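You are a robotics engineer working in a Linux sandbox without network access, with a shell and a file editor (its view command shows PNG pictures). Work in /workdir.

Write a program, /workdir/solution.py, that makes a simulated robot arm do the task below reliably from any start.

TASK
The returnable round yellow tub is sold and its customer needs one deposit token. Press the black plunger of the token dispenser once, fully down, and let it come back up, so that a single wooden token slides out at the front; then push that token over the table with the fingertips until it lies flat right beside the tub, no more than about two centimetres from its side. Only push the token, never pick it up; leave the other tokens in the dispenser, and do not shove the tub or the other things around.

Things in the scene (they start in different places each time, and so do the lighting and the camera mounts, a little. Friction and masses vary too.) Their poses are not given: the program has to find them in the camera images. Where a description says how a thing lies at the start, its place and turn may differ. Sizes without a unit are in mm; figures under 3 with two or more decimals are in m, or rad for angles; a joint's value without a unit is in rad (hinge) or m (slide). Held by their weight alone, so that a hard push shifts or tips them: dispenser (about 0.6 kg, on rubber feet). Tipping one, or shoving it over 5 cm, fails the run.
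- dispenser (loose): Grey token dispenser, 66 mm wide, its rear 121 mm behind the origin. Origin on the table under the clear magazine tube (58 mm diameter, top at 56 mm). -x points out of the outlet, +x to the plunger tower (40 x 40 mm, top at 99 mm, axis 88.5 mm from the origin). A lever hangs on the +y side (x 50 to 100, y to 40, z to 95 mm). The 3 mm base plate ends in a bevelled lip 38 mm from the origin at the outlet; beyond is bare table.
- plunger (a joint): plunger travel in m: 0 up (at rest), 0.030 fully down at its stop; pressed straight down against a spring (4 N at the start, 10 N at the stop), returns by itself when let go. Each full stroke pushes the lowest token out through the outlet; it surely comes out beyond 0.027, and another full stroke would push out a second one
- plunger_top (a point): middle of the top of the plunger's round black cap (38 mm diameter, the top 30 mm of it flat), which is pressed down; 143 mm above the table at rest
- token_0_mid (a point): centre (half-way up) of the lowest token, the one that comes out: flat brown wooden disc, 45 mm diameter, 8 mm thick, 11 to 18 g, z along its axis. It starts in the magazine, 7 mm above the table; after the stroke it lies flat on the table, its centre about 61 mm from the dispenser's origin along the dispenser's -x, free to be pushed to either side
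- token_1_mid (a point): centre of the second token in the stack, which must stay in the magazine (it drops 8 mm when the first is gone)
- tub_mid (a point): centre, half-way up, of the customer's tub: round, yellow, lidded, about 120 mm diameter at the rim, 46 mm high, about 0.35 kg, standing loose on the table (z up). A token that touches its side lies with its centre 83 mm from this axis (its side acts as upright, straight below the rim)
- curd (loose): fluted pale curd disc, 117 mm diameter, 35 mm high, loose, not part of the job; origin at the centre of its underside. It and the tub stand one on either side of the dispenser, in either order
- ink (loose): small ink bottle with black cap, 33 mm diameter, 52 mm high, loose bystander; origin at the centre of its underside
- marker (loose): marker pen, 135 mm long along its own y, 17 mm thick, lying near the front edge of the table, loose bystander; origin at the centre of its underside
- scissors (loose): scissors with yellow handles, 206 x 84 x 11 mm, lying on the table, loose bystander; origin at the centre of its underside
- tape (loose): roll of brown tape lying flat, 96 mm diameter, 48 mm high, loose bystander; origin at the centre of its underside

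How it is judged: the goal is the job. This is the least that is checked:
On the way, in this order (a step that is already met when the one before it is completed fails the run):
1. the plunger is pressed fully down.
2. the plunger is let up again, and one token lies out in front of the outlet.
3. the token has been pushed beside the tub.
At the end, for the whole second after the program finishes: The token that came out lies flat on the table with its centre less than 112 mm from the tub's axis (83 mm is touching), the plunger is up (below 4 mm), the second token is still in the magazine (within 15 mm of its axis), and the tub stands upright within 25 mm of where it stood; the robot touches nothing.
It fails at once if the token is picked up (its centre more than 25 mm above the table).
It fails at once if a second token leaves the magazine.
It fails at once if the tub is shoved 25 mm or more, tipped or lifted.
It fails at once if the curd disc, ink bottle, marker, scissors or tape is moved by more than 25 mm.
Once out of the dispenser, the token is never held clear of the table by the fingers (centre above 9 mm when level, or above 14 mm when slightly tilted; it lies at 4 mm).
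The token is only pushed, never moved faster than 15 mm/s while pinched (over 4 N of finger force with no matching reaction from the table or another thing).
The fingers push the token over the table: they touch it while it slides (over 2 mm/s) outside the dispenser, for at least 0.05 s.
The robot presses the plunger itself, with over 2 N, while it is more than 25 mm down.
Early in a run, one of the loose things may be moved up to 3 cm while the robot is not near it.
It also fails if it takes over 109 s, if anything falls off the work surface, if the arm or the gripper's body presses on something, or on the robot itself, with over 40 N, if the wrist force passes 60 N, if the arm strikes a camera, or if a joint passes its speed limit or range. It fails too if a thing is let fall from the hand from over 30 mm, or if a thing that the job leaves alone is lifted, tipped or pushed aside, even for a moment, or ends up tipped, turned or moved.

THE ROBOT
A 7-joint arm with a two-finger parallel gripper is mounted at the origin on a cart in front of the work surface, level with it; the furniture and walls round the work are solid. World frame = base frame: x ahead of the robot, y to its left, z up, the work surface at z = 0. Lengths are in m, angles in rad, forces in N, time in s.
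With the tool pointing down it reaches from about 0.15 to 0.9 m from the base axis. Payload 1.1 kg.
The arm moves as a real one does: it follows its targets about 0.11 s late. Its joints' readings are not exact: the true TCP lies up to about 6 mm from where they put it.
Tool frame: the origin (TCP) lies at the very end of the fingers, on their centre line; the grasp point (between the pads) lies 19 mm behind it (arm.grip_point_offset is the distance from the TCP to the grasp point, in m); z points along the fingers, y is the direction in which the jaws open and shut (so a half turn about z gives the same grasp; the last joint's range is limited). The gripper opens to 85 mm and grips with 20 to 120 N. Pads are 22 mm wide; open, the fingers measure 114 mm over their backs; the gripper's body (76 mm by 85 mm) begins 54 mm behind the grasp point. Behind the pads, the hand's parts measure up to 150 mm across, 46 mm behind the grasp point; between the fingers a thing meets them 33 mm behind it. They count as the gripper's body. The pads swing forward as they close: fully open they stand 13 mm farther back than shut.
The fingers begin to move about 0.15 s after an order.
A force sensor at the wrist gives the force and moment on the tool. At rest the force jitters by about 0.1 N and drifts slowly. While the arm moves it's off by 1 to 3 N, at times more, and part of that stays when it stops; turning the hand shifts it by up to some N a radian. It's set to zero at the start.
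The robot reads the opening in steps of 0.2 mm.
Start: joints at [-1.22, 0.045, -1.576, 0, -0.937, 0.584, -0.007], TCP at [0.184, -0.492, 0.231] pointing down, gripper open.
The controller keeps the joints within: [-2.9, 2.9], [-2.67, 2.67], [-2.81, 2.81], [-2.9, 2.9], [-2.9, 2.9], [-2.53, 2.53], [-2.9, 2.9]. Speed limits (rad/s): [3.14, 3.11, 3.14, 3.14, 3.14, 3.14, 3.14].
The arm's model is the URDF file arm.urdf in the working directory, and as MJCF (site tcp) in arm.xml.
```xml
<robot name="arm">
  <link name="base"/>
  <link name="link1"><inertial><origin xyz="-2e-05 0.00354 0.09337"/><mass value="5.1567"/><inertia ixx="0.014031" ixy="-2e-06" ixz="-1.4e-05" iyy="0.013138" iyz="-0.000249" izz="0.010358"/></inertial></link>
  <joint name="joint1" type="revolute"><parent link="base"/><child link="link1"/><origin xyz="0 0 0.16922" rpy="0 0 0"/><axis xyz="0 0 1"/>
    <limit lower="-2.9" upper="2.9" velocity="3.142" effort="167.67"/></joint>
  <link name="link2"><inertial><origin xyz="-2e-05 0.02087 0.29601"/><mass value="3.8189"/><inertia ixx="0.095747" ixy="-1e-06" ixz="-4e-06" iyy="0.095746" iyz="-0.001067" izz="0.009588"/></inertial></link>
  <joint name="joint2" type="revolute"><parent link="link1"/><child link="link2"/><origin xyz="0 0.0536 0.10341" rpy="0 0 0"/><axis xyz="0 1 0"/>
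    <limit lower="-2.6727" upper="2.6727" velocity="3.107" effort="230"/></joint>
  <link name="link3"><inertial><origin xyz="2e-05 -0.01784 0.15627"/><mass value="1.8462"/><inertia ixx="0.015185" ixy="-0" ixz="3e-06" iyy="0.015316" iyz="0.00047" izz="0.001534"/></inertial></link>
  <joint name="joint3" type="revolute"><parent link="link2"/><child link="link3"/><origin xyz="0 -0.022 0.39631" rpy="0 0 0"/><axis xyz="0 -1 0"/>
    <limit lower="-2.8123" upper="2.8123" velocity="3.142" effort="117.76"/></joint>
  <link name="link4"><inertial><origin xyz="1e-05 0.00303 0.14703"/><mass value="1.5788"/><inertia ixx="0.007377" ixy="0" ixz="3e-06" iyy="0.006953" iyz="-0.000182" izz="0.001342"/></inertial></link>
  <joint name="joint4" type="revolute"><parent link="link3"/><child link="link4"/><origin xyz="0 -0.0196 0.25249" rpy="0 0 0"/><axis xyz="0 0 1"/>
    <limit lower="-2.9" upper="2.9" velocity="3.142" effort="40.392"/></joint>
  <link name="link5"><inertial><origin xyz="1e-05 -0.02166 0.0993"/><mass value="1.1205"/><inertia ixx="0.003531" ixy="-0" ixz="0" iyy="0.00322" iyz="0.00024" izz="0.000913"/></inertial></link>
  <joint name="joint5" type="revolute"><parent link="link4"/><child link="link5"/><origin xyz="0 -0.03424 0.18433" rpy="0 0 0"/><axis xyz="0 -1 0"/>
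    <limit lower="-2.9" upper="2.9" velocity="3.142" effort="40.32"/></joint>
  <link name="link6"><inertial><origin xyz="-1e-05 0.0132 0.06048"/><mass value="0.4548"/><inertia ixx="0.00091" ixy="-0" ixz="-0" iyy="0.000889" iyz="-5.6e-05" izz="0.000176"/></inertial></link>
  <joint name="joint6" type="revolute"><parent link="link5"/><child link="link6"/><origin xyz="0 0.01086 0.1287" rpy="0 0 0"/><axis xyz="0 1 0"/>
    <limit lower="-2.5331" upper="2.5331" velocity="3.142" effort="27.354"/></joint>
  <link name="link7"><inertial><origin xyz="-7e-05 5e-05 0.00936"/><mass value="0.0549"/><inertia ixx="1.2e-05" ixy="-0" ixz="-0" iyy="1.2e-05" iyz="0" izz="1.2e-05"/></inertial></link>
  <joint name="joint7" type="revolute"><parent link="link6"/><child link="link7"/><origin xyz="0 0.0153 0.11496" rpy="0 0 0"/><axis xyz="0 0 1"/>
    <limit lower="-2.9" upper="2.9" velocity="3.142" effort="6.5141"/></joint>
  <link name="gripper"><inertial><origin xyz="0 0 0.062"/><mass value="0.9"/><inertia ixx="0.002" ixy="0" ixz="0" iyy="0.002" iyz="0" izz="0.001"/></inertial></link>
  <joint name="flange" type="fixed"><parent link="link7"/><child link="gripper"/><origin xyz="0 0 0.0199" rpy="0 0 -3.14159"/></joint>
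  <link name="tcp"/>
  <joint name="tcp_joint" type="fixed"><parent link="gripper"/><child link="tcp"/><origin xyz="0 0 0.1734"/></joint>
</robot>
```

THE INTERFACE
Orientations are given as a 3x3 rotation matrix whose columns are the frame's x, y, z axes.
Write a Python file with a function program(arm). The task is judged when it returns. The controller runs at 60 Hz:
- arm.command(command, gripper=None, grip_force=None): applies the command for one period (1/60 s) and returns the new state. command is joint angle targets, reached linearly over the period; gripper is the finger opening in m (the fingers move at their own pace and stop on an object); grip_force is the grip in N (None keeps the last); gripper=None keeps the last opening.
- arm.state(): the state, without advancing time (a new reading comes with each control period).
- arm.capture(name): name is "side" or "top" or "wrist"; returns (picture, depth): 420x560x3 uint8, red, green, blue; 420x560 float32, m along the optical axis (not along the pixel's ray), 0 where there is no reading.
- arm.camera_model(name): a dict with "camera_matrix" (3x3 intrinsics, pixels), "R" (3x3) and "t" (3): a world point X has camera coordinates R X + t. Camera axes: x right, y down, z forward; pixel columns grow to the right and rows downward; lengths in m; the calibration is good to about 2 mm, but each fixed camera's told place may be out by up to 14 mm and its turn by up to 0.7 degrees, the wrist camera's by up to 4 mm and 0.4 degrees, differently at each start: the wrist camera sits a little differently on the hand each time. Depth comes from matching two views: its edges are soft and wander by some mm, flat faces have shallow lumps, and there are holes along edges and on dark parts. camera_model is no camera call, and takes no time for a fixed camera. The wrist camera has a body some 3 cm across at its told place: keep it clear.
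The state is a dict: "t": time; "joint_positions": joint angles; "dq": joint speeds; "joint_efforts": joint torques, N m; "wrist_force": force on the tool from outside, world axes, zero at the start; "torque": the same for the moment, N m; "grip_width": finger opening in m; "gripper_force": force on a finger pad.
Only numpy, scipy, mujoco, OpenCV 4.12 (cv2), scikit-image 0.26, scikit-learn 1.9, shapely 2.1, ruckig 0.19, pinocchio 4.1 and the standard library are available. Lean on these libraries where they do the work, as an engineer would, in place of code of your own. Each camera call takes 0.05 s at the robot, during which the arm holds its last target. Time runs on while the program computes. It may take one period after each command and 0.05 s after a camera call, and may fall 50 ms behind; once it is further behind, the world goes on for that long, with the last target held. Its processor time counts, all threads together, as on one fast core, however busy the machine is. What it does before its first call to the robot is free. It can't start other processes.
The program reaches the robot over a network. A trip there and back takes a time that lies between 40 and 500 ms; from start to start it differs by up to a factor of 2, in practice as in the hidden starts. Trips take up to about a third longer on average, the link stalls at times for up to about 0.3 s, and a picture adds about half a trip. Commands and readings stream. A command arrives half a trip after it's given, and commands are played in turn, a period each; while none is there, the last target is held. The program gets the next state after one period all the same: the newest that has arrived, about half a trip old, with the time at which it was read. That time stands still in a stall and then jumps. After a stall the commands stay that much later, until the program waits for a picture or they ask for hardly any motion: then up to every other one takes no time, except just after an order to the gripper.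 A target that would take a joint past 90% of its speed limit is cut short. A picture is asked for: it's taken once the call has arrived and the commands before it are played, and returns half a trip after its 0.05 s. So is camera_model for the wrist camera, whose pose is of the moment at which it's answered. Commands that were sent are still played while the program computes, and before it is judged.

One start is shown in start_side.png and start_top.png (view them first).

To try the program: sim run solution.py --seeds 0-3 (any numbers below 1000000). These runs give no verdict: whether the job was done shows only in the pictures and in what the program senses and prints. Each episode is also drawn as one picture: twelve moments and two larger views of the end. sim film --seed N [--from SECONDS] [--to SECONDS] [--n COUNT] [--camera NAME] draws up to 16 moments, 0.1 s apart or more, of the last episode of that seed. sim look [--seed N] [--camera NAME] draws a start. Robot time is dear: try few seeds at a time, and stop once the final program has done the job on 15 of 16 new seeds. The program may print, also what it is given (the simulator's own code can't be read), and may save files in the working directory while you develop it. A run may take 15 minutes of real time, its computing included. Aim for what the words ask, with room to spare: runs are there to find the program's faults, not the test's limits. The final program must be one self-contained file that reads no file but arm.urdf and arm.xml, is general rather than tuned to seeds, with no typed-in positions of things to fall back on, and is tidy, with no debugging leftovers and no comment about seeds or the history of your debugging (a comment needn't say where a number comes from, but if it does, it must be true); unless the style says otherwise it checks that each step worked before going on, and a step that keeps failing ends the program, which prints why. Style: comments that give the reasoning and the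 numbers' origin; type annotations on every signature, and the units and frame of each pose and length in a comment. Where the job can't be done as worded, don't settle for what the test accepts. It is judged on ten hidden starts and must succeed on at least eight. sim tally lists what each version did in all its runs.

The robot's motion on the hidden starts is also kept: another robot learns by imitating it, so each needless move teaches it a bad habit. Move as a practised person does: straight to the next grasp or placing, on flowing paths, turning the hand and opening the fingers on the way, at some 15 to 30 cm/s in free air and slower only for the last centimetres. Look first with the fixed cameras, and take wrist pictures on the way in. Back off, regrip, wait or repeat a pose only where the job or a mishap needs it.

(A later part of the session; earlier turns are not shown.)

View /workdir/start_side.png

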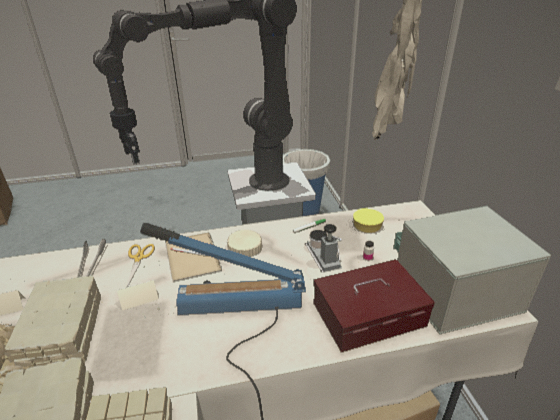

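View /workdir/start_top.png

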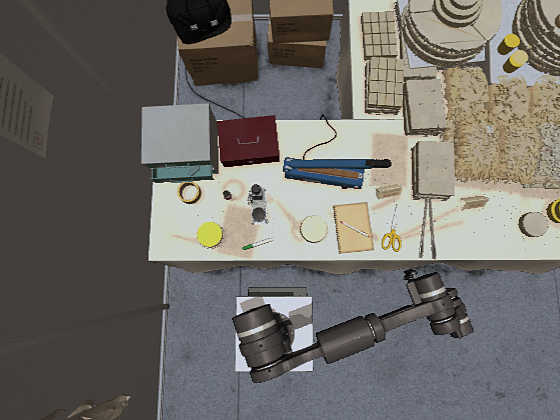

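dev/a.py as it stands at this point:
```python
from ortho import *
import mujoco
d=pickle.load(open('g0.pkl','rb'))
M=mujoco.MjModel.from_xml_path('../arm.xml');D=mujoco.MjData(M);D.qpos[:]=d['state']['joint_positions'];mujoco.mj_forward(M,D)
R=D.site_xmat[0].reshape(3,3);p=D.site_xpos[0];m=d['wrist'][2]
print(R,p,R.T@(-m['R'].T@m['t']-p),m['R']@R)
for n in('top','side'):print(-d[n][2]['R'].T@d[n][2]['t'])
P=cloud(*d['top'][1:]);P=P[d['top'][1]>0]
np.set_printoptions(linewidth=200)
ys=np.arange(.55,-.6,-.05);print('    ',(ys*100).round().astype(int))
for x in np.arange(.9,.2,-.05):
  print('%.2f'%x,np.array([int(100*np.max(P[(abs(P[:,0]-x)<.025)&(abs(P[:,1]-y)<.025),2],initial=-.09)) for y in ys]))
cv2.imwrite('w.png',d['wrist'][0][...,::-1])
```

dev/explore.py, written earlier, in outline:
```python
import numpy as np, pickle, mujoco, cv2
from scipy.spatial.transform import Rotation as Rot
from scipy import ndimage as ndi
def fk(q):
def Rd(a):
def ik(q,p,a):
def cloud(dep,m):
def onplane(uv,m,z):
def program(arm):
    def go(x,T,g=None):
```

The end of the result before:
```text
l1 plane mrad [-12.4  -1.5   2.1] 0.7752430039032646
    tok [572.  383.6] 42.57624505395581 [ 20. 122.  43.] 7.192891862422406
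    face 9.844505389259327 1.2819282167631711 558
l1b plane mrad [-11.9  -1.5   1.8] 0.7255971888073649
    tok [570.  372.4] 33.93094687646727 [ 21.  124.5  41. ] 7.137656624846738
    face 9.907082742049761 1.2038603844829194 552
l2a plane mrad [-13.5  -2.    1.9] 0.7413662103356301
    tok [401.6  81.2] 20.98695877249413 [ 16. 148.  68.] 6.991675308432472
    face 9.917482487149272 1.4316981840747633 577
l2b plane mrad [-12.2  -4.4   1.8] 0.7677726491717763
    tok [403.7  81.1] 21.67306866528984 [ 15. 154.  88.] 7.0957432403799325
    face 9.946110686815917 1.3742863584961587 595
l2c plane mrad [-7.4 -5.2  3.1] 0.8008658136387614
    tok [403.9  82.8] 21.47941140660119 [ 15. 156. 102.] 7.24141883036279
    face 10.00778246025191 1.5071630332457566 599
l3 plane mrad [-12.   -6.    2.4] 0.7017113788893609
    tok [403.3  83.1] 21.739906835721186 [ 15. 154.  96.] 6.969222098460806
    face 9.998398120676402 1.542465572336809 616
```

```bash
cd /workdir; cat > solution.py <<'E'
"""Dispense one deposit token and push it over the table until it lies beside the yellow tub.

1. The top camera finds the dispenser and the tub; a wrist picture on the way in refines them.
2. The shut fingertips press the plunger to its stop, which also tells how high the table is.
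3. A wrist picture on the way down finds the token, the tub and whatever lies between them.
4. The shut fingers, narrow side to the magazine, push the token clear of the outlet. The hand
   then makes a quarter turn and parts its fingers, whose two edges cradle the token so that it
   cannot drift off on the long, curved rest of the way. It cannot do so from the outset: turned
   that way, its knuckles would strike the magazine.
5. A last wrist picture checks where the token lies.

Lengths are in m, angles in rad, forces in N, times in s. Positions are in the base frame as the
joint readings give it, unless a comment names another frame. A "pose" is [x, y, z, yaw, tilt] of
the TCP: the tool points down with its x axis (the wrist camera's side) at azimuth yaw, and is then
rolled by tilt about that axis.
"""
from dataclasses import dataclass
from typing import Any, Iterator

import cv2
import mujoco
import numpy as np
from scipy.interpolate import BPoly
from scipy.ndimage import uniform_filter1d
from scipy.optimize import least_squares
from scipy.spatial.transform import Rotation

Array = np.ndarray

# Sizes given by the task; heights are above the table.
CAP_HEIGHT, CAP_RADIUS = 0.143, 0.019
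STROKE = 0.030
MAGAZINE_HEIGHT, MAGAZINE_RADIUS = 0.056, 0.029
CAP_OFFSET = 0.0885  # from the magazine's axis to the plunger's
TOKEN_OFFSET = 0.061  # from the magazine's axis to the token that has come out
PLATE_FRONT, PLATE_REAR, PLATE_HALF_WIDTH = 0.038, 0.121, 0.033  # from the magazine's axis
TOKEN_HEIGHT, TOKEN_RADIUS = 0.008, 0.0225
TUB_HEIGHT, TUB_RADIUS = 0.046, 0.060
PAD_HALF_WIDTH = 0.011  # along tool x
TOUCHING = 0.083  # from the tub's axis to the centre of a token that touches it
BESIDE = TOUCHING + 0.020  # the same at the widest gap that the task allows
GOAL = TOUCHING + 0.008  # the same as aimed for: room for errors either way

# The fingers, measured in wrist depth pictures: distances along tool y from a pad's inner face.
PAD_THICKNESS = 0.007
FINGER_THICKNESS = 0.0135  # with the rib on its back, which is 13 mm wide
KNUCKLE_REACH = 0.033  # the knuckle is 26 mm wide and begins 48 mm above the tip

# The push.
TIP_HEIGHT = 0.003  # fingertips above the table: under the token's middle, clear of the table
CRADLE_GAP = 0.026  # the pads' edges meet the token 35 degrees to either side of the push
SHUT_REACH = FINGER_THICKNESS + TOKEN_RADIUS  # TCP to token centre, shut fingers
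CRADLE_REACH = PAD_HALF_WIDTH + np.sqrt(TOKEN_RADIUS**2 - (CRADLE_GAP / 2) ** 2)  # same, parted
RUN_UP = 0.007  # the fingers come down this far behind the token
CLEAR_RUN = 0.080  # after this much travel the knuckles can swing past the magazine
SHUT_RUN_MAX = 0.110  # a straight push up to this long is finished without the quarter turn
PATH_STEP = 0.005  # spacing of the samples of a token path

# Motion.
PERIOD = 1 / 60
AIR_SPEED, PUSH_SPEED, NEAR_SPEED = 0.30, 0.14, 0.06  # m/s
TURN_SPEED = 2.0  # rad/s, two thirds of the last joint's limit
ACCELERATION = 0.7  # m/s^2, well under what friction gives a token, so that it never coasts
TURN_LEVER = 0.07  # m of path length that a radian of turn counts for
SMOOTHING_TICKS = 9  # moving average that rounds off the steps in acceleration
LOOK_HEIGHT = 0.195  # TCP height for wrist pictures: 5 cm over the plunger


class Failure(Exception):
    """A step did not work and cannot be made good."""


def unit(angle: float | Array) -> Array:
    """Horizontal unit vector(s) at the given azimuth."""
    return np.stack([np.cos(angle), np.sin(angle)], axis=-1)


def azimuth(vector: Array) -> float:
    """Azimuth of a horizontal vector."""
    return float(np.arctan2(vector[1], vector[0]))


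def wrap(angle: float) -> float:
    """The same angle within -pi..pi."""
    return (angle + np.pi) % (2 * np.pi) - np.pi


def pose(xy: Array, z: float, yaw: float, tilt: float = 0.0) -> Array:
    """A TCP pose as described at the top of the file."""
    return np.array([xy[0], xy[1], z, yaw, tilt])


# ---------------------------------------------------------------------------------------- motion


def bezier(*controls: Array) -> Array:
    """Closely spaced poses on the Bezier curve with the given control poses."""
    return BPoly(np.array(controls)[:, None, :], [0, 1])(np.linspace(0, 1, 200))


def timed(path: Array, speed: float, end_speed: float | None = None) -> Array:
    """One pose per period along `path`, rest to rest; `end_speed` holds over the last 15 mm."""
    steps = np.diff(path, axis=0)
    shift, turn = np.linalg.norm(steps[:, :3], axis=1), np.linalg.norm(steps[:, 3:], axis=1)
    length = np.hypot(shift, TURN_LEVER * turn) + 1e-9
    allowed = length / (np.maximum(shift / speed, turn / TURN_SPEED) + 1e-9)
    along = np.r_[0, np.cumsum(length)]
    limit = np.r_[0, np.minimum(allowed[:-1], allowed[1:]), 0]
    if end_speed is not None:
        limit = np.where(along > along[-1] - 0.015, np.minimum(limit, end_speed), limit)
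    # The fastest speed at each sample from which every other sample's limit can still be met.
    apart = np.abs(along[:, None] - along)
    velocity = np.sqrt((limit**2 + 2 * ACCELERATION * apart).min(axis=1))
    times = np.r_[0, np.cumsum(2 * length / (velocity[:-1] + velocity[1:]))]
    ticks = np.arange(0, times[-1] + PERIOD, PERIOD)
    return np.stack([np.interp(ticks, times, column) for column in path.T], axis=1)


def blend(first: Array, second: Array, overlap: float) -> Array:
    """Chain two timed moves, the second setting off `overlap` seconds before the first ends."""
    count = min(round(overlap / PERIOD), len(first), len(second))
    chained = np.vstack([first, np.repeat(first[-1:], len(second) - count, axis=0)])
    chained[-len(second):] += second - second[0]
    return chained


def smoothed(move: Array) -> Array:
    """The timed move with bounded jerk; it takes SMOOTHING_TICKS periods longer."""
    half = SMOOTHING_TICKS // 2
    padded = np.pad(move, ((half, half), (0, 0)), mode="edge")
    return uniform_filter1d(padded, SMOOTHING_TICKS, axis=0, mode="nearest")


class Robot:
    """The arm, commanded in TCP poses."""

    def __init__(self, arm: Any) -> None:
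        self.model = mujoco.MjModel.from_xml_path("arm.xml")
        self.data = mujoco.MjData(self.model)
        self.arm = arm
        self.joints = np.array(arm.state()["joint_positions"])  # the last target
        tcp, axes = self.forward(self.joints)
        self.pose = pose(tcp, tcp[2], azimuth(axes[:, 0]))  # the last target
        camera = arm.camera_model("wrist")
        self.camera_matrix = camera["camera_matrix"]
        # The wrist camera's told mount, in the tool frame. Asking once saves a trip per picture.
        self.camera_axes = axes.T @ camera["R"].T
        self.camera_place = axes.T @ (-camera["R"].T @ camera["t"] - tcp)

    def forward(self, joints: Array) -> tuple[Array, Array]:
        """TCP position and tool axes for the given joint angles."""
        self.data.qpos[:] = joints
        mujoco.mj_kinematics(self.model, self.data)
        return self.data.site_xpos[0].copy(), self.data.site_xmat[0].reshape(3, 3).copy()

    def step(self, target: Array, gripper: float | None = None) -> dict:
        """Command a pose for one period, by damped least squares from the last target."""
        wanted = Rotation.from_euler("ZX", [target[3], np.pi + target[4]]).as_matrix()
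        jacobian = np.zeros((6, 7))
        for _ in range(2):
            tcp, axes = self.forward(self.joints)
            mujoco.mj_comPos(self.model, self.data)
            mujoco.mj_jacSite(self.model, self.data, jacobian[:3], jacobian[3:], 0)
            error = np.r_[target[:3] - tcp, Rotation.from_matrix(wanted @ axes.T).as_rotvec()]
            gain = np.linalg.solve(jacobian @ jacobian.T + 1e-5 * np.eye(6), error)
            self.joints = self.joints + jacobian.T @ gain
        self.pose = target.copy()
        return self.arm.command(self.joints, gripper)

    def stream(self, move: Array, grips: dict[int, float] | None = None) -> Iterator[dict]:
        """Play a timed move, yielding each state; `grips` maps periods to finger openings."""
        for tick, target in enumerate(smoothed(move)):
            yield self.step(target, (grips or {}).get(tick))

    def run(self, move: Array, grips: dict[int, float] | None = None) -> None:
        """Play a timed move to its end."""
        for _ in self.stream(move, grips):
            pass

    def look(self) -> "View":
        """A wrist picture from the present pose."""
        for _ in range(7):  # the arm follows 0.11 s late
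            self.step(self.pose)
        picture, depth = self.arm.capture("wrist")
        tcp, axes = self.forward(self.arm.state()["joint_positions"])
        place = tcp + axes @ self.camera_place
        return View(picture, depth, self.camera_matrix, axes @ self.camera_axes, place, pivot=tcp)

    def calibrate_camera(self, view: "View") -> None:
        """Take the error out of the camera's told mount, by the shut pads seen in `view`.

        The pads' edges towards the camera belong at tool x = PAD_HALF_WIDTH, centred on y = 0.
        """
        seen = view.rays[view.depth > 0] * view.depth[view.depth > 0, None]
        points = seen[seen[:, 2] < 0.2] @ self.camera_axes.T + self.camera_place  # tool frame
        pads = points[(np.abs(points - [PAD_HALF_WIDTH, 0, -0.021]) < [0.012, 0.02, 0.009]).all(1)]
        if len(pads) < 100:
            raise Failure("the wrist camera does not see the fingertips")
        edges = pads[np.abs(pads[:, 0] - np.percentile(pads[:, 0], 75)) < 0.0015]
        middle = np.percentile(edges[:, 1], [5, 95]).mean()
        error = np.array([np.median(edges[:, 0]) - PAD_HALF_WIDTH, middle, 0])
        self.camera_place = self.camera_place - error
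        view.place = view.place - view.axes @ self.camera_axes.T @ error


# ---------------------------------------------------------------------------------------- vision


@dataclass
class Disc:
    """A round, level face."""

    centre: Array  # x, y
    height: float  # above the table


class View:
    """A picture with its camera's pose, levelled by the table that it shows."""

    def __init__(self, picture: Array, depth: Array, camera_matrix: Array, axes: Array,
                 place: Array, pivot: Array) -> None:
        """`axes`, `place`: the camera's told pose. `pivot`: the point that levelling keeps."""
        self.hsv = cv2.cvtColor(picture, cv2.COLOR_RGB2HSV)
        self.depth, self.focal = depth, camera_matrix[0, 0]
        rows, columns = np.indices(depth.shape, dtype=np.float32)
        self.rays = np.dstack([(columns - camera_matrix[0, 2]) / self.focal,  # camera frame
                               (rows - camera_matrix[1, 2]) / self.focal, np.ones_like(rows)])
        sparse = (self.rays[::4, ::4] * depth[::4, ::4, None])[depth[::4, ::4] > 0]
        points = sparse @ axes.T + place - pivot
        # Fit the table's plane, in narrowing bands from its nominal place at z = 0.
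        terms, plane = np.c_[points[:, :2], np.ones(len(points))], np.array([0, 0, -pivot[2]])
        for band in (0.03, 0.015, 0.008, 0.005, 0.004):
            on_table = np.abs(terms @ plane - points[:, 2]) < band
            if on_table.sum() < 200:
                raise Failure("a picture shows no table")
            plane = np.linalg.lstsq(terms[on_table], points[on_table, 2], rcond=None)[0]
        level = Rotation.from_rotvec([-plane[1], plane[0], 0]).as_matrix()
        self.axes, self.place = level @ axes, pivot + level @ (place - pivot)
        self.table_z = float(pivot[2] + plane[2])
        height = depth * (self.rays @ self.axes[2]) + self.place[2] - self.table_z
        self.height = np.where(depth > 0, height, np.nan).astype(np.float32)  # above the table

    def locate(self, rows: Array, columns: Array, height: float | Array) -> Array:
        """x, y at which the pixels' rays pass the given height above the table."""
        rays = self.rays[rows, columns] @ self.axes.T
        reach = (self.table_z + height - self.place[2]) / rays[:, 2]
        return self.place[:2] + rays[:, :2] * reach[:, None]

    def between(self, low: float, high: float) -> Array:
        """Mask of the pixels within a range of heights above the table."""
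        return (self.height > low) & (self.height < high)

    def coloured(self, hue_low: int, hue_high: int, saturation: int) -> Array:
        """Mask of the pixels within a range of OpenCV hues (0..180), at least so saturated."""
        return cv2.inRange(self.hsv, (hue_low, saturation, 20), (hue_high, 255, 255)) > 0

    def discs(self, mask: Array, radius: float, least: float, most: float) -> list[Disc]:
        """The blobs in `mask` that cover `least` to `most` of a disc's area, fitted as discs."""
        kernel = np.ones((3, 3), np.uint8)
        solid = cv2.morphologyEx(mask.astype(np.uint8), cv2.MORPH_CLOSE, kernel)
        solid = cv2.morphologyEx(solid, cv2.MORPH_OPEN, kernel)
        found = []
        for contour in cv2.findContours(solid, cv2.RETR_EXTERNAL, cv2.CHAIN_APPROX_NONE)[0]:
            left, top, wide, high = cv2.boundingRect(contour)
            box = np.s_[top:top + high, left:left + wide]
            heights = self.height[box][mask[box] & (self.depth[box] > 0)]
            if len(heights) < 10:
                continue
            height = float(np.median(heights))
            # The hull closes the notches that holes in the depth leave in the outline.
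            columns, rows = contour[:, 0].T
            outline = self.locate(rows, columns, height)
            hull = cv2.convexHull(outline.astype(np.float32))
            share = cv2.contourArea(hull) / (np.pi * radius**2)
            if not least < share < most or np.ptp(outline, axis=0).max() > 3 * radius:
                continue
            uncut = (rows % (mask.shape[0] - 1) > 0) & (columns % (mask.shape[1] - 1) > 0)
            found.append(Disc(fit_circle(outline[uncut], outline.mean(axis=0), radius), height))
        return found


def fit_circle(outline: Array, guess: Array, radius: float) -> Array:
    """Centre of a circle of known radius; the robust loss discounts hidden stretches of it."""
    def misfit(centre: Array) -> Array:
        return np.linalg.norm(outline - centre, axis=1) - radius

    return least_squares(misfit, guess, loss="cauchy", f_scale=0.1 * radius, xtol=1e-4).x


def nearest(discs: list[Disc], to: Array, within: float) -> Disc | None:
    """The disc nearest to the point x, y, if there is one within the given distance."""
    near = [disc for disc in discs if np.linalg.norm(disc.centre - to) < within]
    return min(near, key=lambda disc: np.linalg.norm(disc.centre - to), default=None)


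@dataclass
class Dispenser:
    """Where the dispenser stands."""

    cap: Array  # x, y of the plunger's axis
    origin: Array  # x, y of the magazine's axis

    @property
    def yaw(self) -> float:
        """Azimuth of its x axis, from the outlet to the plunger."""
        return azimuth(self.cap - self.origin)

    @property
    def outlet(self) -> Array:
        """x, y at which a token comes to lie."""
        return self.origin - TOKEN_OFFSET * unit(self.yaw)


def find_caps(view: View) -> list[Disc]:
    """Discs as large and as high as the plunger's cap at rest."""
    return view.discs(view.between(CAP_HEIGHT - 0.018, CAP_HEIGHT + 0.015), CAP_RADIUS, 0.25, 1.9)


def find_magazines(view: View) -> list[Disc]:
    """Discs as large and as high as the magazine's lid."""
    lid = view.between(MAGAZINE_HEIGHT - 0.011, MAGAZINE_HEIGHT + 0.011)
    return view.discs(lid, MAGAZINE_RADIUS - 0.002, 0.5, 1.5)  # soft edges cost it some 2 mm


def find_dispenser(view: View) -> Dispenser | None:
    """The cap and the magazine, both black, that stand CAP_OFFSET apart."""
    pairs = [Dispenser(cap.centre, magazine.centre)
             for magazine in find_magazines(view) for cap in find_caps(view)]

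    def misfit(pair: Dispenser) -> float:
        return abs(float(np.linalg.norm(pair.cap - pair.origin)) - CAP_OFFSET)

    return min((pair for pair in pairs if misfit(pair) < 0.015), key=misfit, default=None)


def find_tub(view: View, near: Array, within: float) -> Array | None:
    """x, y of the yellow lid nearest to `near`; a fifth of it in the picture is enough."""
    lid = view.coloured(22, 40, 110) & view.between(TUB_HEIGHT - 0.011, TUB_HEIGHT + 0.012)
    tub = nearest(view.discs(lid, TUB_RADIUS - 0.003, 0.2, 1.3), near, within)
    return None if tub is None else tub.centre


def find_token(view: View, near: Array, within: float) -> Array | None:
    """x, y of a brown disc lying flat on the table near `near`."""
    wood = view.coloured(4, 22, 80) & ~(view.height > 2 * TOKEN_HEIGHT)
    discs = view.discs(wood, TOKEN_RADIUS, 0.5, 1.35)
    token = nearest([disc for disc in discs if abs(disc.height - TOKEN_HEIGHT) < 0.004], near, within)
    return None if token is None else token.centre


# -------------------------------------------------------------------------------------- planning


class Clearance:
    """Horizontal distances to what the token and the hand must not touch."""

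    CELL, CELLS = 0.001, 900  # a square grid about the outlet

    def __init__(self, view: View, dispenser: Dispenser, token: Array) -> None:
        self.dispenser = dispenser
        self.corner = dispenser.outlet - self.CELL * self.CELLS / 2
        # Soft depth edges leave stray points in the air behind things: skip steep pixels.
        kernel = np.ones((3, 3), np.uint8)
        steep = cv2.morphologyEx(np.nan_to_num(view.height), cv2.MORPH_GRADIENT, kernel) > 0.008
        rows, columns = np.nonzero(view.between(0.005, 0.12) & ~steep)
        heights = view.height[rows, columns]
        points = view.locate(rows, columns, heights)
        other = (np.linalg.norm(points - token, axis=1) > TOKEN_RADIUS + 0.004) | (heights > 0.011)
        other &= self.to_plate(points) > 0.002
        beyond_edge = view.locate(*np.nonzero(view.between(-2.0, -0.03) & ~steep), 0.0)
        self.low = self.distance_map(np.vstack([points[other], beyond_edge]))
        self.tall = self.distance_map(points[heights > 0.03])

    def cells(self, points: Array) -> tuple[Array, Array]:
        """Grid indices of points x, y."""
        index = np.clip(((points - self.corner) / self.CELL).astype(np.int32), 0, self.CELLS - 1)
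        return index[..., 0], index[..., 1]

    def distance_map(self, points: Array) -> Array:
        """Each cell's distance to the nearest of the points x, y."""
        free = np.ones((self.CELLS, self.CELLS), np.uint8)
        free[self.cells(points)] = 0
        return cv2.distanceTransform(free, cv2.DIST_L2, 5) * self.CELL

    def to_plate(self, points: Array) -> Array:
        """Signed distance to the dispenser's base plate, which is too thin to show in depth."""
        yaw = self.dispenser.yaw
        local = (points - self.dispenser.origin) @ np.c_[unit(yaw), unit(yaw + np.pi / 2)]
        along = np.maximum(-PLATE_FRONT - local[..., 0], local[..., 0] - PLATE_REAR)
        across = np.abs(local[..., 1]) - PLATE_HALF_WIDTH
        outside = np.hypot(np.maximum(along, 0), np.maximum(across, 0))
        return outside + np.minimum(np.maximum(along, across), 0)


@dataclass
class Route:
    """A path for the token."""

    points: Array  # x, y of its centre, PATH_STEP apart
    headings: Array  # azimuth of its travel at each point
    turn_at: int  # the point of the hand's quarter turn; the last point if there is none
    clearance: float  # least distance from the token or the fingers to another thing


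def hand_outline(gap: float) -> tuple[Array, Array]:
    """Tool x, y of points round the fingertips and round the knuckles, at the given opening."""
    tips = [(PAD_HALF_WIDTH, PAD_THICKNESS), (0.0065, FINGER_THICKNESS + 0.001)]
    knuckles = [(0.013, KNUCKLE_REACH), (0.013, KNUCKLE_REACH / 2)]
    mirrors = [(1, 1), (1, -1), (-1, 1), (-1, -1)]
    return tuple(np.array([(a * x, b * (y + gap / 2)) for x, y in part for a, b in mirrors])
                 for part in (tips, knuckles))


def plan_route(token: Array, tub: Array, room: Clearance) -> Route:
    """The best of a family of paths: straight for CLEAR_RUN, a smooth bend, straight to the tub."""
    travel = np.arange(0, np.linalg.norm(tub - token) + 0.05, PATH_STEP)
    family = np.meshgrid(azimuth(tub - token) + np.radians(np.arange(-75, 76, 3)),
                         np.radians(np.arange(-90, 91, 10)), [0.07, 0.16])
    first, bend, bend_length = (values.reshape(-1, 1) for values in family)
    phase = np.clip((travel - CLEAR_RUN) / bend_length, 0, 1)
    headings = first + bend * phase**2 * (3 - 2 * phase)
    forward = unit(headings)
    points = token + PATH_STEP * (np.cumsum(forward, axis=1) - forward)

    # Each path ends where it first comes within GOAL of the tub; drop those that never do.
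    arrived = np.linalg.norm(points - tub, axis=2) <= GOAL
    last = arrived.argmax(axis=1)
    short = last * PATH_STEP <= SHUT_RUN_MAX
    keep = (last > 0) & (~short | (np.abs(bend[:, 0]) < 1e-6))
    if not keep.any():
        raise Failure("no path leads from the token to the tub")
    headings, forward, points, last = headings[keep], forward[keep], points[keep], last[keep]
    turn_at = np.where(short[keep], last, round(CLEAR_RUN / PATH_STEP))
    index = np.arange(len(travel))
    used, cradled = index <= last[:, None], (index >= turn_at[:, None]) & ~short[keep, None]

    # Where the fingertips and the knuckles are at each sample: [path, sample, outline point, xy].
    reach = np.where(cradled, CRADLE_REACH, SHUT_REACH)
    reach[:, 0] += RUN_UP
    tcp = points - reach[..., None] * forward
    sideways = unit(headings + np.pi / 2)
    hand = []
    for shut, parted in zip(hand_outline(0.0), hand_outline(CRADLE_GAP)):
        local = np.where(cradled[..., None, None], parted, shut[:, ::-1])  # ahead, to the side
        hand.append(tcp[:, :, None] + local[..., :1] * forward[:, :, None]
                    + local[..., 1:] * sideways[:, :, None])
    tips, knuckles = hand

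    to_things = np.minimum(room.low[room.cells(points)] - TOKEN_RADIUS,
                           room.low[room.cells(tips)].min(axis=2))
    # Each risk is weighed as so many m of detour at zero clearance; it falls off by e every 4 mm.
    # The token starts against the plate's lip, and brushing along it does no harm.
    risks = [(0.3, room.low[room.cells(points)] - TOKEN_RADIUS),
             (0.3, room.low[room.cells(tips)].min(axis=2)),
             (0.3, room.tall[room.cells(knuckles)].min(axis=2)),
             (0.1, room.to_plate(tips).min(axis=2)),
             (0.1, room.to_plate(points) - TOKEN_RADIUS)]
    cost = last * PATH_STEP + 0.03 * (bend**2 * 0.07 / bend_length)[keep, 0]
    for weight, distance in risks:
        cost = cost + weight * np.linalg.norm(np.exp(-distance / 0.004) * used, axis=1)
    best = int(cost.argmin())

    end = last[best] + 1
    route = points[best, :end].copy()
    outer, inner = np.linalg.norm(route[-2:] - tub, axis=1)
    route[-1] += (route[-2] - route[-1]) * (GOAL - inner) / (outer - inner)
    return Route(route, headings[best, :end], int(turn_at[best]), float(to_things[best, :end].min()))


# --------------------------------------------------------------------------------------- the job


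def survey_from_above(arm: Any) -> tuple[Dispenser, Array]:
    """The dispenser and the tub's x, y by the top camera, good to about 2 cm."""
    camera = arm.camera_model("top")
    place = -camera["R"].T @ camera["t"]
    for _ in range(3):
        view = View(*arm.capture("top"), camera["camera_matrix"], camera["R"].T, place, pivot=place)
        dispenser = find_dispenser(view)
        tub = None if dispenser is None else find_tub(view, dispenser.origin, 0.6)
        if tub is not None:
            return dispenser, tub
    raise Failure("the top camera does not show both the dispenser and the tub")


def approach(robot: Robot, rough: Dispenser) -> tuple[Dispenser, float]:
    """Go to a look just short of the plunger; return the dispenser and the table's z as seen."""
    # Short of the cap and to one side, the fingers hide neither it nor the magazine.
    spot = rough.cap - 0.07 * unit(rough.yaw)
    spot = spot + 0.04 * unit(azimuth(robot.pose[:2] - spot))
    move = timed(bezier(robot.pose, pose(spot, LOOK_HEIGHT + 0.015, rough.yaw)), AIR_SPEED)
    robot.run(move, {len(move) // 4: 0.0})
    for _ in range(3):
        view = robot.look()
        robot.calibrate_camera(view)
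        dispenser = find_dispenser(view)
        if dispenser is not None:
            return dispenser, view.table_z
    raise Failure("the wrist camera does not show the dispenser")


def press(robot: Robot, dispenser: Dispenser, table_z: float) -> float:
    """Press the plunger to its stop and stay there; return the table's z as felt.

    Force readings come too late to stop on (the arm gives way by only 1 mm per 6 N), so the stroke
    goes to a set depth: first by the seen height of the cap, good to 4 mm, and then, as soon as
    the readings show where the fingers met the cap, by that.
    """
    squeeze = 0.0032  # target below the stop: about 20 N, twice the spring's force
    touch_force, stop_force = 2.3, 14.0  # the spring gives 4 N at first and 10 N at the stop
    top = table_z + CAP_HEIGHT
    above = pose(dispenser.cap, top + 0.010, robot.pose[3])
    over = pose(dispenser.cap, robot.pose[2], robot.pose[3])
    swoop = bezier(robot.pose, over, (over + above) / 2, above)
    stroke = bezier(above, pose(dispenser.cap, top - STROKE + 0.002, above[3]))
    move = blend(timed(swoop, AIR_SPEED), timed(stroke, NEAR_SPEED), 0.10)

    felt = []  # TCP z and upward force of each reading

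    def note(state: dict) -> None:
        felt.append((robot.forward(state["joint_positions"])[0][2], state["wrist_force"][2]))

    rest_force = robot.arm.state()["wrist_force"][2]
    for state in robot.stream(move):
        note(state)
    waited = 0.0  # at the target depth, without feeling the stop
    while waited < 4.0:
        z, force = np.array(felt).T
        force = force - rest_force
        free = np.flatnonzero((force < touch_force) & (z > top - 0.008))
        # A stall of the link may have swallowed the moment of contact; then the seen height stands.
        met = free[-1] + 1 if len(free) else len(z)
        known = met < len(z) and z[met - 1] - z[met] < 0.003
        contact = (z[met - 1] + z[met]) / 2 if known else top
        if force[-1] > stop_force and z[-1] < contact - STROKE + (0.002 if known else 0.006):
            return float(z[-1]) + STROKE - CAP_HEIGHT
        if force[-1] > 35.0:
            break
        # After a second even the slowest link has reported, so the stop is deeper: creep on.
        depth = contact - STROKE - (squeeze if known else 0.0) - 0.003 * max(waited - 1.0, 0.0)
        target = robot.pose.copy()
        target[2] = max(min(depth, target[2]), target[2] - 0.025 * PERIOD)
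        waited += PERIOD * (target[2] <= depth)
        note(robot.step(target))
    back_off(robot, np.zeros(2))
    raise Failure("the plunger did not go down to its stop")


def back_off(robot: Robot, away: Array) -> None:
    """Lift the fingers to LOOK_HEIGHT / 2 or by 5 cm, whichever is higher, shifted by x, y."""
    start = robot.pose
    end = start + pose(away, max(LOOK_HEIGHT / 2 - start[2], 0.05), 0.0)
    robot.run(timed(bezier(start, start + pose(away, 0.01, 0.0), end), AIR_SPEED))


def overlook(robot: Robot, token: Array, tub: Array, yaw: float) -> View:
    """Rise, go over where the token should be and take a picture that shows the tub as well."""
    # The camera sees 42 degrees to either side. For a far tub, roll the hand until the lid's centre
    # is within 38; the camera, 0.3 m over the lid and 0.14 m over the TCP, swings back as it rolls.
    aside = float((tub - token) @ unit(yaw + np.pi / 2))
    tilt = np.sign(aside) * 1.2 * max(np.arctan2(abs(aside), 0.3) - np.radians(38), 0.0)
    start, end = robot.pose, pose(token + 0.025 * unit(yaw), LOOK_HEIGHT, yaw, tilt)
    # Straight up at first, so that the plunger comes back under the fingertips without a scrape.
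    clear = start + pose(np.zeros(2), 0.025, 0.0)
    corner = pose(start[:2], LOOK_HEIGHT - 0.01, start[3])
    onward = bezier(clear, (clear + corner) / 2, corner, end)
    robot.run(blend(timed(bezier(start, clear), 0.10), timed(onward, AIR_SPEED), 0.16))
    return robot.look()


def push(robot: Robot, route: Route, table_z: float) -> None:
    """Come down behind the token, push it along the route and lift the fingers off it."""
    z, heading = table_z + TIP_HEIGHT, route.headings[0]
    # Shut fingers push with tool y along the way: of the two such yaws, take the nearer one.
    quarter = np.copysign(np.pi / 2, wrap(heading - robot.pose[3]))
    yaw = robot.pose[3] + wrap(heading - quarter - robot.pose[3])
    behind = route.points[0] - (SHUT_REACH + RUN_UP) * unit(heading)
    down = pose(behind, z, yaw)
    descent = bezier(robot.pose, pose(behind, 0.15, yaw), pose(behind, 0.12, yaw),
                     pose(behind, 0.08, yaw), down)
    clear = pose(route.points[route.turn_at] - SHUT_REACH * unit(heading), z, yaw)
    move = blend(timed(descent, AIR_SPEED, NEAR_SPEED), timed(bezier(down, clear), 0.10), 0.05)
    grips = {0: 0.0}

    if route.turn_at < len(route.points) - 1:
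        # Turning on the spot leaves the token where it is. The camera ends up ahead of the fingers,
        # which part only in the last quarter of the turn, when they no longer open towards it.
        turned = clear + pose(np.zeros(2), 0.0, quarter)
        turn = timed(bezier(clear, turned), PUSH_SPEED)
        move = blend(move, turn, 0.15)
        grips[len(move) - len(turn) // 3] = CRADLE_GAP
        headings = route.headings[route.turn_at:]
        tcp = route.points[route.turn_at:] - CRADLE_REACH * unit(headings)
        run = np.array([turned] + [pose(xy, z, turned[3] + along - heading)
                                   for xy, along in zip(tcp, headings)])
        samples = np.linspace(0, len(run) - 1, 4 * len(run))
        run = np.stack([np.interp(samples, np.arange(len(run)), column) for column in run.T], axis=1)
        move = blend(move, timed(run, PUSH_SPEED, NEAR_SPEED), 0.05)

    # A token takes a fraction of a newton; the sensor is off by up to a few.
    rest_force = robot.arm.state()["wrist_force"]
    for state in robot.stream(move, grips):
        if np.linalg.norm(state["wrist_force"] - rest_force) > 20.0:
            print("the fingers met something firm; lifting them")
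            break
    back_off(robot, -0.012 * unit(route.headings[-1]))


def deliver(robot: Robot, dispenser: Dispenser, tub: Array, table_z: float) -> float:
    """Let the plunger up and push the token to the tub; return the gap left between the two."""
    token, yaw, spread = dispenser.outlet, dispenser.yaw, 0.05
    problem = ""
    for attempt in range(3):
        view = overlook(robot, token, tub, yaw)
        if attempt == 0:
            cap = nearest(find_caps(view), dispenser.cap, 0.03)
            if cap is None or cap.height < CAP_HEIGHT - 0.008:
                raise Failure("the plunger did not come back up")
        seen_token, seen_tub = find_token(view, token, spread), find_tub(view, tub, 0.07)
        if seen_token is None or seen_tub is None:
            # Pressing again is no remedy: the stroke was full, so it would free a second token.
            problem = "the token is not to be seen" if seen_token is None else "the tub is hidden"
            continue
        token, tub = seen_token, seen_tub
        if np.linalg.norm(token - tub) < BESIDE - 0.003:
            return float(np.linalg.norm(token - tub)) - TOUCHING
        route = plan_route(token, tub, Clearance(view, dispenser, token))
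        if route.clearance < -0.004:  # less than that is a graze, or the depth's soft edge
            raise Failure("every way to the tub would shove something aside")
        push(robot, route, table_z)

        view = robot.look()
        seen_token, seen_tub = find_token(view, route.points[-1], 0.15), find_tub(view, tub, 0.04)
        tub = tub if seen_tub is None else seen_tub
        if seen_token is not None and np.linalg.norm(seen_token - tub) < BESIDE:
            return float(np.linalg.norm(seen_token - tub)) - TOUCHING
        problem = "the token did not arrive beside the tub"
        print(problem)
        token = route.points.mean(axis=0) if seen_token is None else seen_token
        spread = 0.25
    raise Failure(problem)


def program(arm: Any) -> None:
    """Do the job, or print why it could not be done."""
    try:
        robot = Robot(arm)
        rough, tub = survey_from_above(arm)
        dispenser, seen_table_z = approach(robot, rough)
        table_z = press(robot, dispenser, seen_table_z)
        # What the felt and the seen table differ by is the error of the camera's mount along tool z.
        robot.camera_place[2] += seen_table_z - table_z
        gap = deliver(robot, dispenser, tub, table_z)
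        print(f"done: the token lies {1000 * gap:.0f} mm from the tub's side")
    except Failure as failure:
        print(f"gave up: {failure}")
E
cat > dev/tail.py <<'E'

# ---- development wrapper
import pickle, time as _time, traceback
_program=program
LOG={'cmd':[],'views':[],'ev':[]}
class _Arm:
    def __init__(s,a):s.a=a
    def __getattr__(s,n):return getattr(s.a,n)
    def command(s,q,g=None):
        st=s.a.command(q,g);LOG['cmd'].append(np.r_[st['t'],q,st['joint_positions'],st['wrist_force'],st['grip_width'],st['joint_efforts']]);return st
    def capture(s,n):
        r=s.a.capture(n);LOG['ev'].append(('cap',len(LOG['cmd']),s.a.state()['t']));return r
_VI=View.__init__
def _vi(s,*a,**k):
    LOG['views'].append((a,k));_VI(s,*a,**k)
View.__init__=_vi
def _wrap(name,fmt):
    f=globals()[name]
    def g(*a):
        n=len(LOG['cmd']);t=_time.process_time();r=f(*a);LOG['ev'].append((name,n,len(LOG['cmd']),r if name!='overlook' else None) if name in('press','push','back_off','overlook') else (name,n,repr(r)))
        if fmt:print(name,'tick',n,'cpu %.2f'%(_time.process_time()-t),fmt(r))
        return r
    globals()[name]=g
np.set_printoptions(precision=4,suppress=True)
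for n in('survey_from_above','approach','press','find_token','find_tub'):_wrap(n,str)
_wrap('push',None);_wrap('back_off',None)
_wrap('plan_route',lambda r:f"len {len(r.points)*5} head {np.degrees(r.headings[[0,-1]])} clr {r.clearance*1000:.1f} end {r.points[-1]}")
def program(arm):
    key=int(abs(arm.camera_model('top')['t'][0])*1e7)%100000
    print('key',key)
    try:_program(_Arm(arm))
    except Exception:print(traceback.format_exc())
    pickle.dump(LOG,open(f'/workdir/dev/r{key}.pkl','wb'))
E
cat > dev/t.py <<'E'
import sys,pickle,time,numpy as np
sys.path.insert(0,'/workdir');from solution import *
from explore import fk
np.set_printoptions(precision=4,suppress=True)
for i in range(8):
    im,dep,m=pickle.load(open(f'g{i}.pkl','rb'))['top'];p=-m['R'].T@m['t'];t=time.time()
    v=View(im,dep,m['camera_matrix'],m['R'].T,p,pivot=p);d=find_dispenser(v)
    print(i,d,len(find_caps(v)),len(find_magazines(v)),d and (np.linalg.norm(d.cap-d.origin),d.yaw,find_tub(v,d.origin,.6)),time.time()-t)
L,pics=pickle.load(open('e8495.pkl','rb'))
for k in['l1','l2a','l2b']:
    im,dep,m,st=pics[k];p=-m['R'].T@m['t'];t=time.time()
    v=View(im,dep,m['camera_matrix'],m['R'].T,p,pivot=fk(st['joint_positions'])[0]);d=find_dispenser(v);tub=find_tub(v,d.origin,.6);tok=find_token(v,d.outlet,.05)
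    print(k,d,d.outlet,tub,tok,find_caps(v),time.time()-t)
    lid=v.coloured(22,40,110);print(np.nanpercentile(v.height[lid],[10,30,50,90]), np.ptp(v.locate(*np.nonzero(lid&v.between(.035,.058)),.043),axis=0))
    if tok is not None:
        t=time.time();c=Clearance(v,d,tok);t1=time.time();r=plan_route(tok,tub,c);print(r.headings[[0,-1]],len(r.points),r.clearance,t1-t,time.time()-t1)
E
cd dev; python3 t.py
```

```text
0 None 3 4 None 0.12172698974609375
1 Dispenser(cap=array([0.5506, 0.2068]), origin=array([0.459 , 0.1844])) 4 1 (np.float64(0.09425619856397902), 0.23987540027470594, array([0.3851, 0.3974])) 0.06077170372009277
2 Dispenser(cap=array([0.6127, 0.1222]), origin=array([0.5251, 0.1567])) 3 4 (np.float64(0.0942394597096704), -0.37534425326538307, array([0.5229, 0.3748])) 0.11976242065429688
3 Dispenser(cap=array([0.5549, 0.1381]), origin=array([0.4725, 0.148 ])) 3 2 (np.float64(0.0829695615875189), -0.1190139400509734, array([ 0.5653, -0.142 ])) 0.09205389022827148
4 Dispenser(cap=array([0.6064, 0.0202]), origin=array([0.5264, 0.046 ])) 2 2 (np.float64(0.0839827390617079), -0.31126419492427343, array([ 0.4476, -0.1824])) 0.06607460975646973
5 Dispenser(cap=array([0.5949, 0.0313]), origin=array([0.498 , 0.0345])) 2 2 (np.float64(0.09691437790116239), -0.03306784895544726, array([ 0.4177, -0.1442])) 0.05689597129821777
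6 Dispenser(cap=array([0.5468, 0.0808]), origin=array([0.4563, 0.0752])) 3 4 (np.float64(0.09061754151149314), 0.06143573096084191, array([0.3964, 0.2943])) 0.10656976699829102
7 Dispenser(cap=array([0.584, 0.124]), origin=array([0.5048, 0.1338])) 2 2 (np.float64(0.07977339748800097), -0.12305560829400171, array([0.4124, 0.2859])) 0.050301551818847656
l1 Dispenser(cap=array([0.5528, 0.0723]), origin=array([0.4644, 0.0767])) [0.4035 0.0798] [0.4218 0.2771] None [Disc(centre=array([0.5528, 0.0723]), height=0.14276745915412903)] 0.03695178031921387
[0.0239 0.0359 0.0365 0.0376] [0.2267 0.3085]
l2a Dispenser(cap=array([0.5504, 0.0728]), origin=array([0.4645, 0.0781])) [0.4036 0.0818] [0.4205 0.2775] [0.4023 0.0811] [Disc(centre=array([0.5504, 0.0728]), height=0.14279091358184814)] 0.022623300552368164
[0.0313 0.0361 0.0365 0.0375] [0.1026 0.1049]
[1.7401 1.6528] 24 0.004996899981051683 0.023869752883911133 0.07888555526733398
l2b Dispenser(cap=array([0.5506, 0.0737]), origin=array([0.4646, 0.0783])) [0.4036 0.0815] [0.4278 0.2819] [0.4036 0.081 ] [Disc(centre=array([0.5506, 0.0737]), height=0.14249908924102783)] 0.02671217918395996
[0.0354 0.0361 0.0366 0.0376] [0.1016 0.1025]
[1.7648 1.6412] 26 0.0060596950352191925 0.02178788185119629 0.10125184059143066
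```

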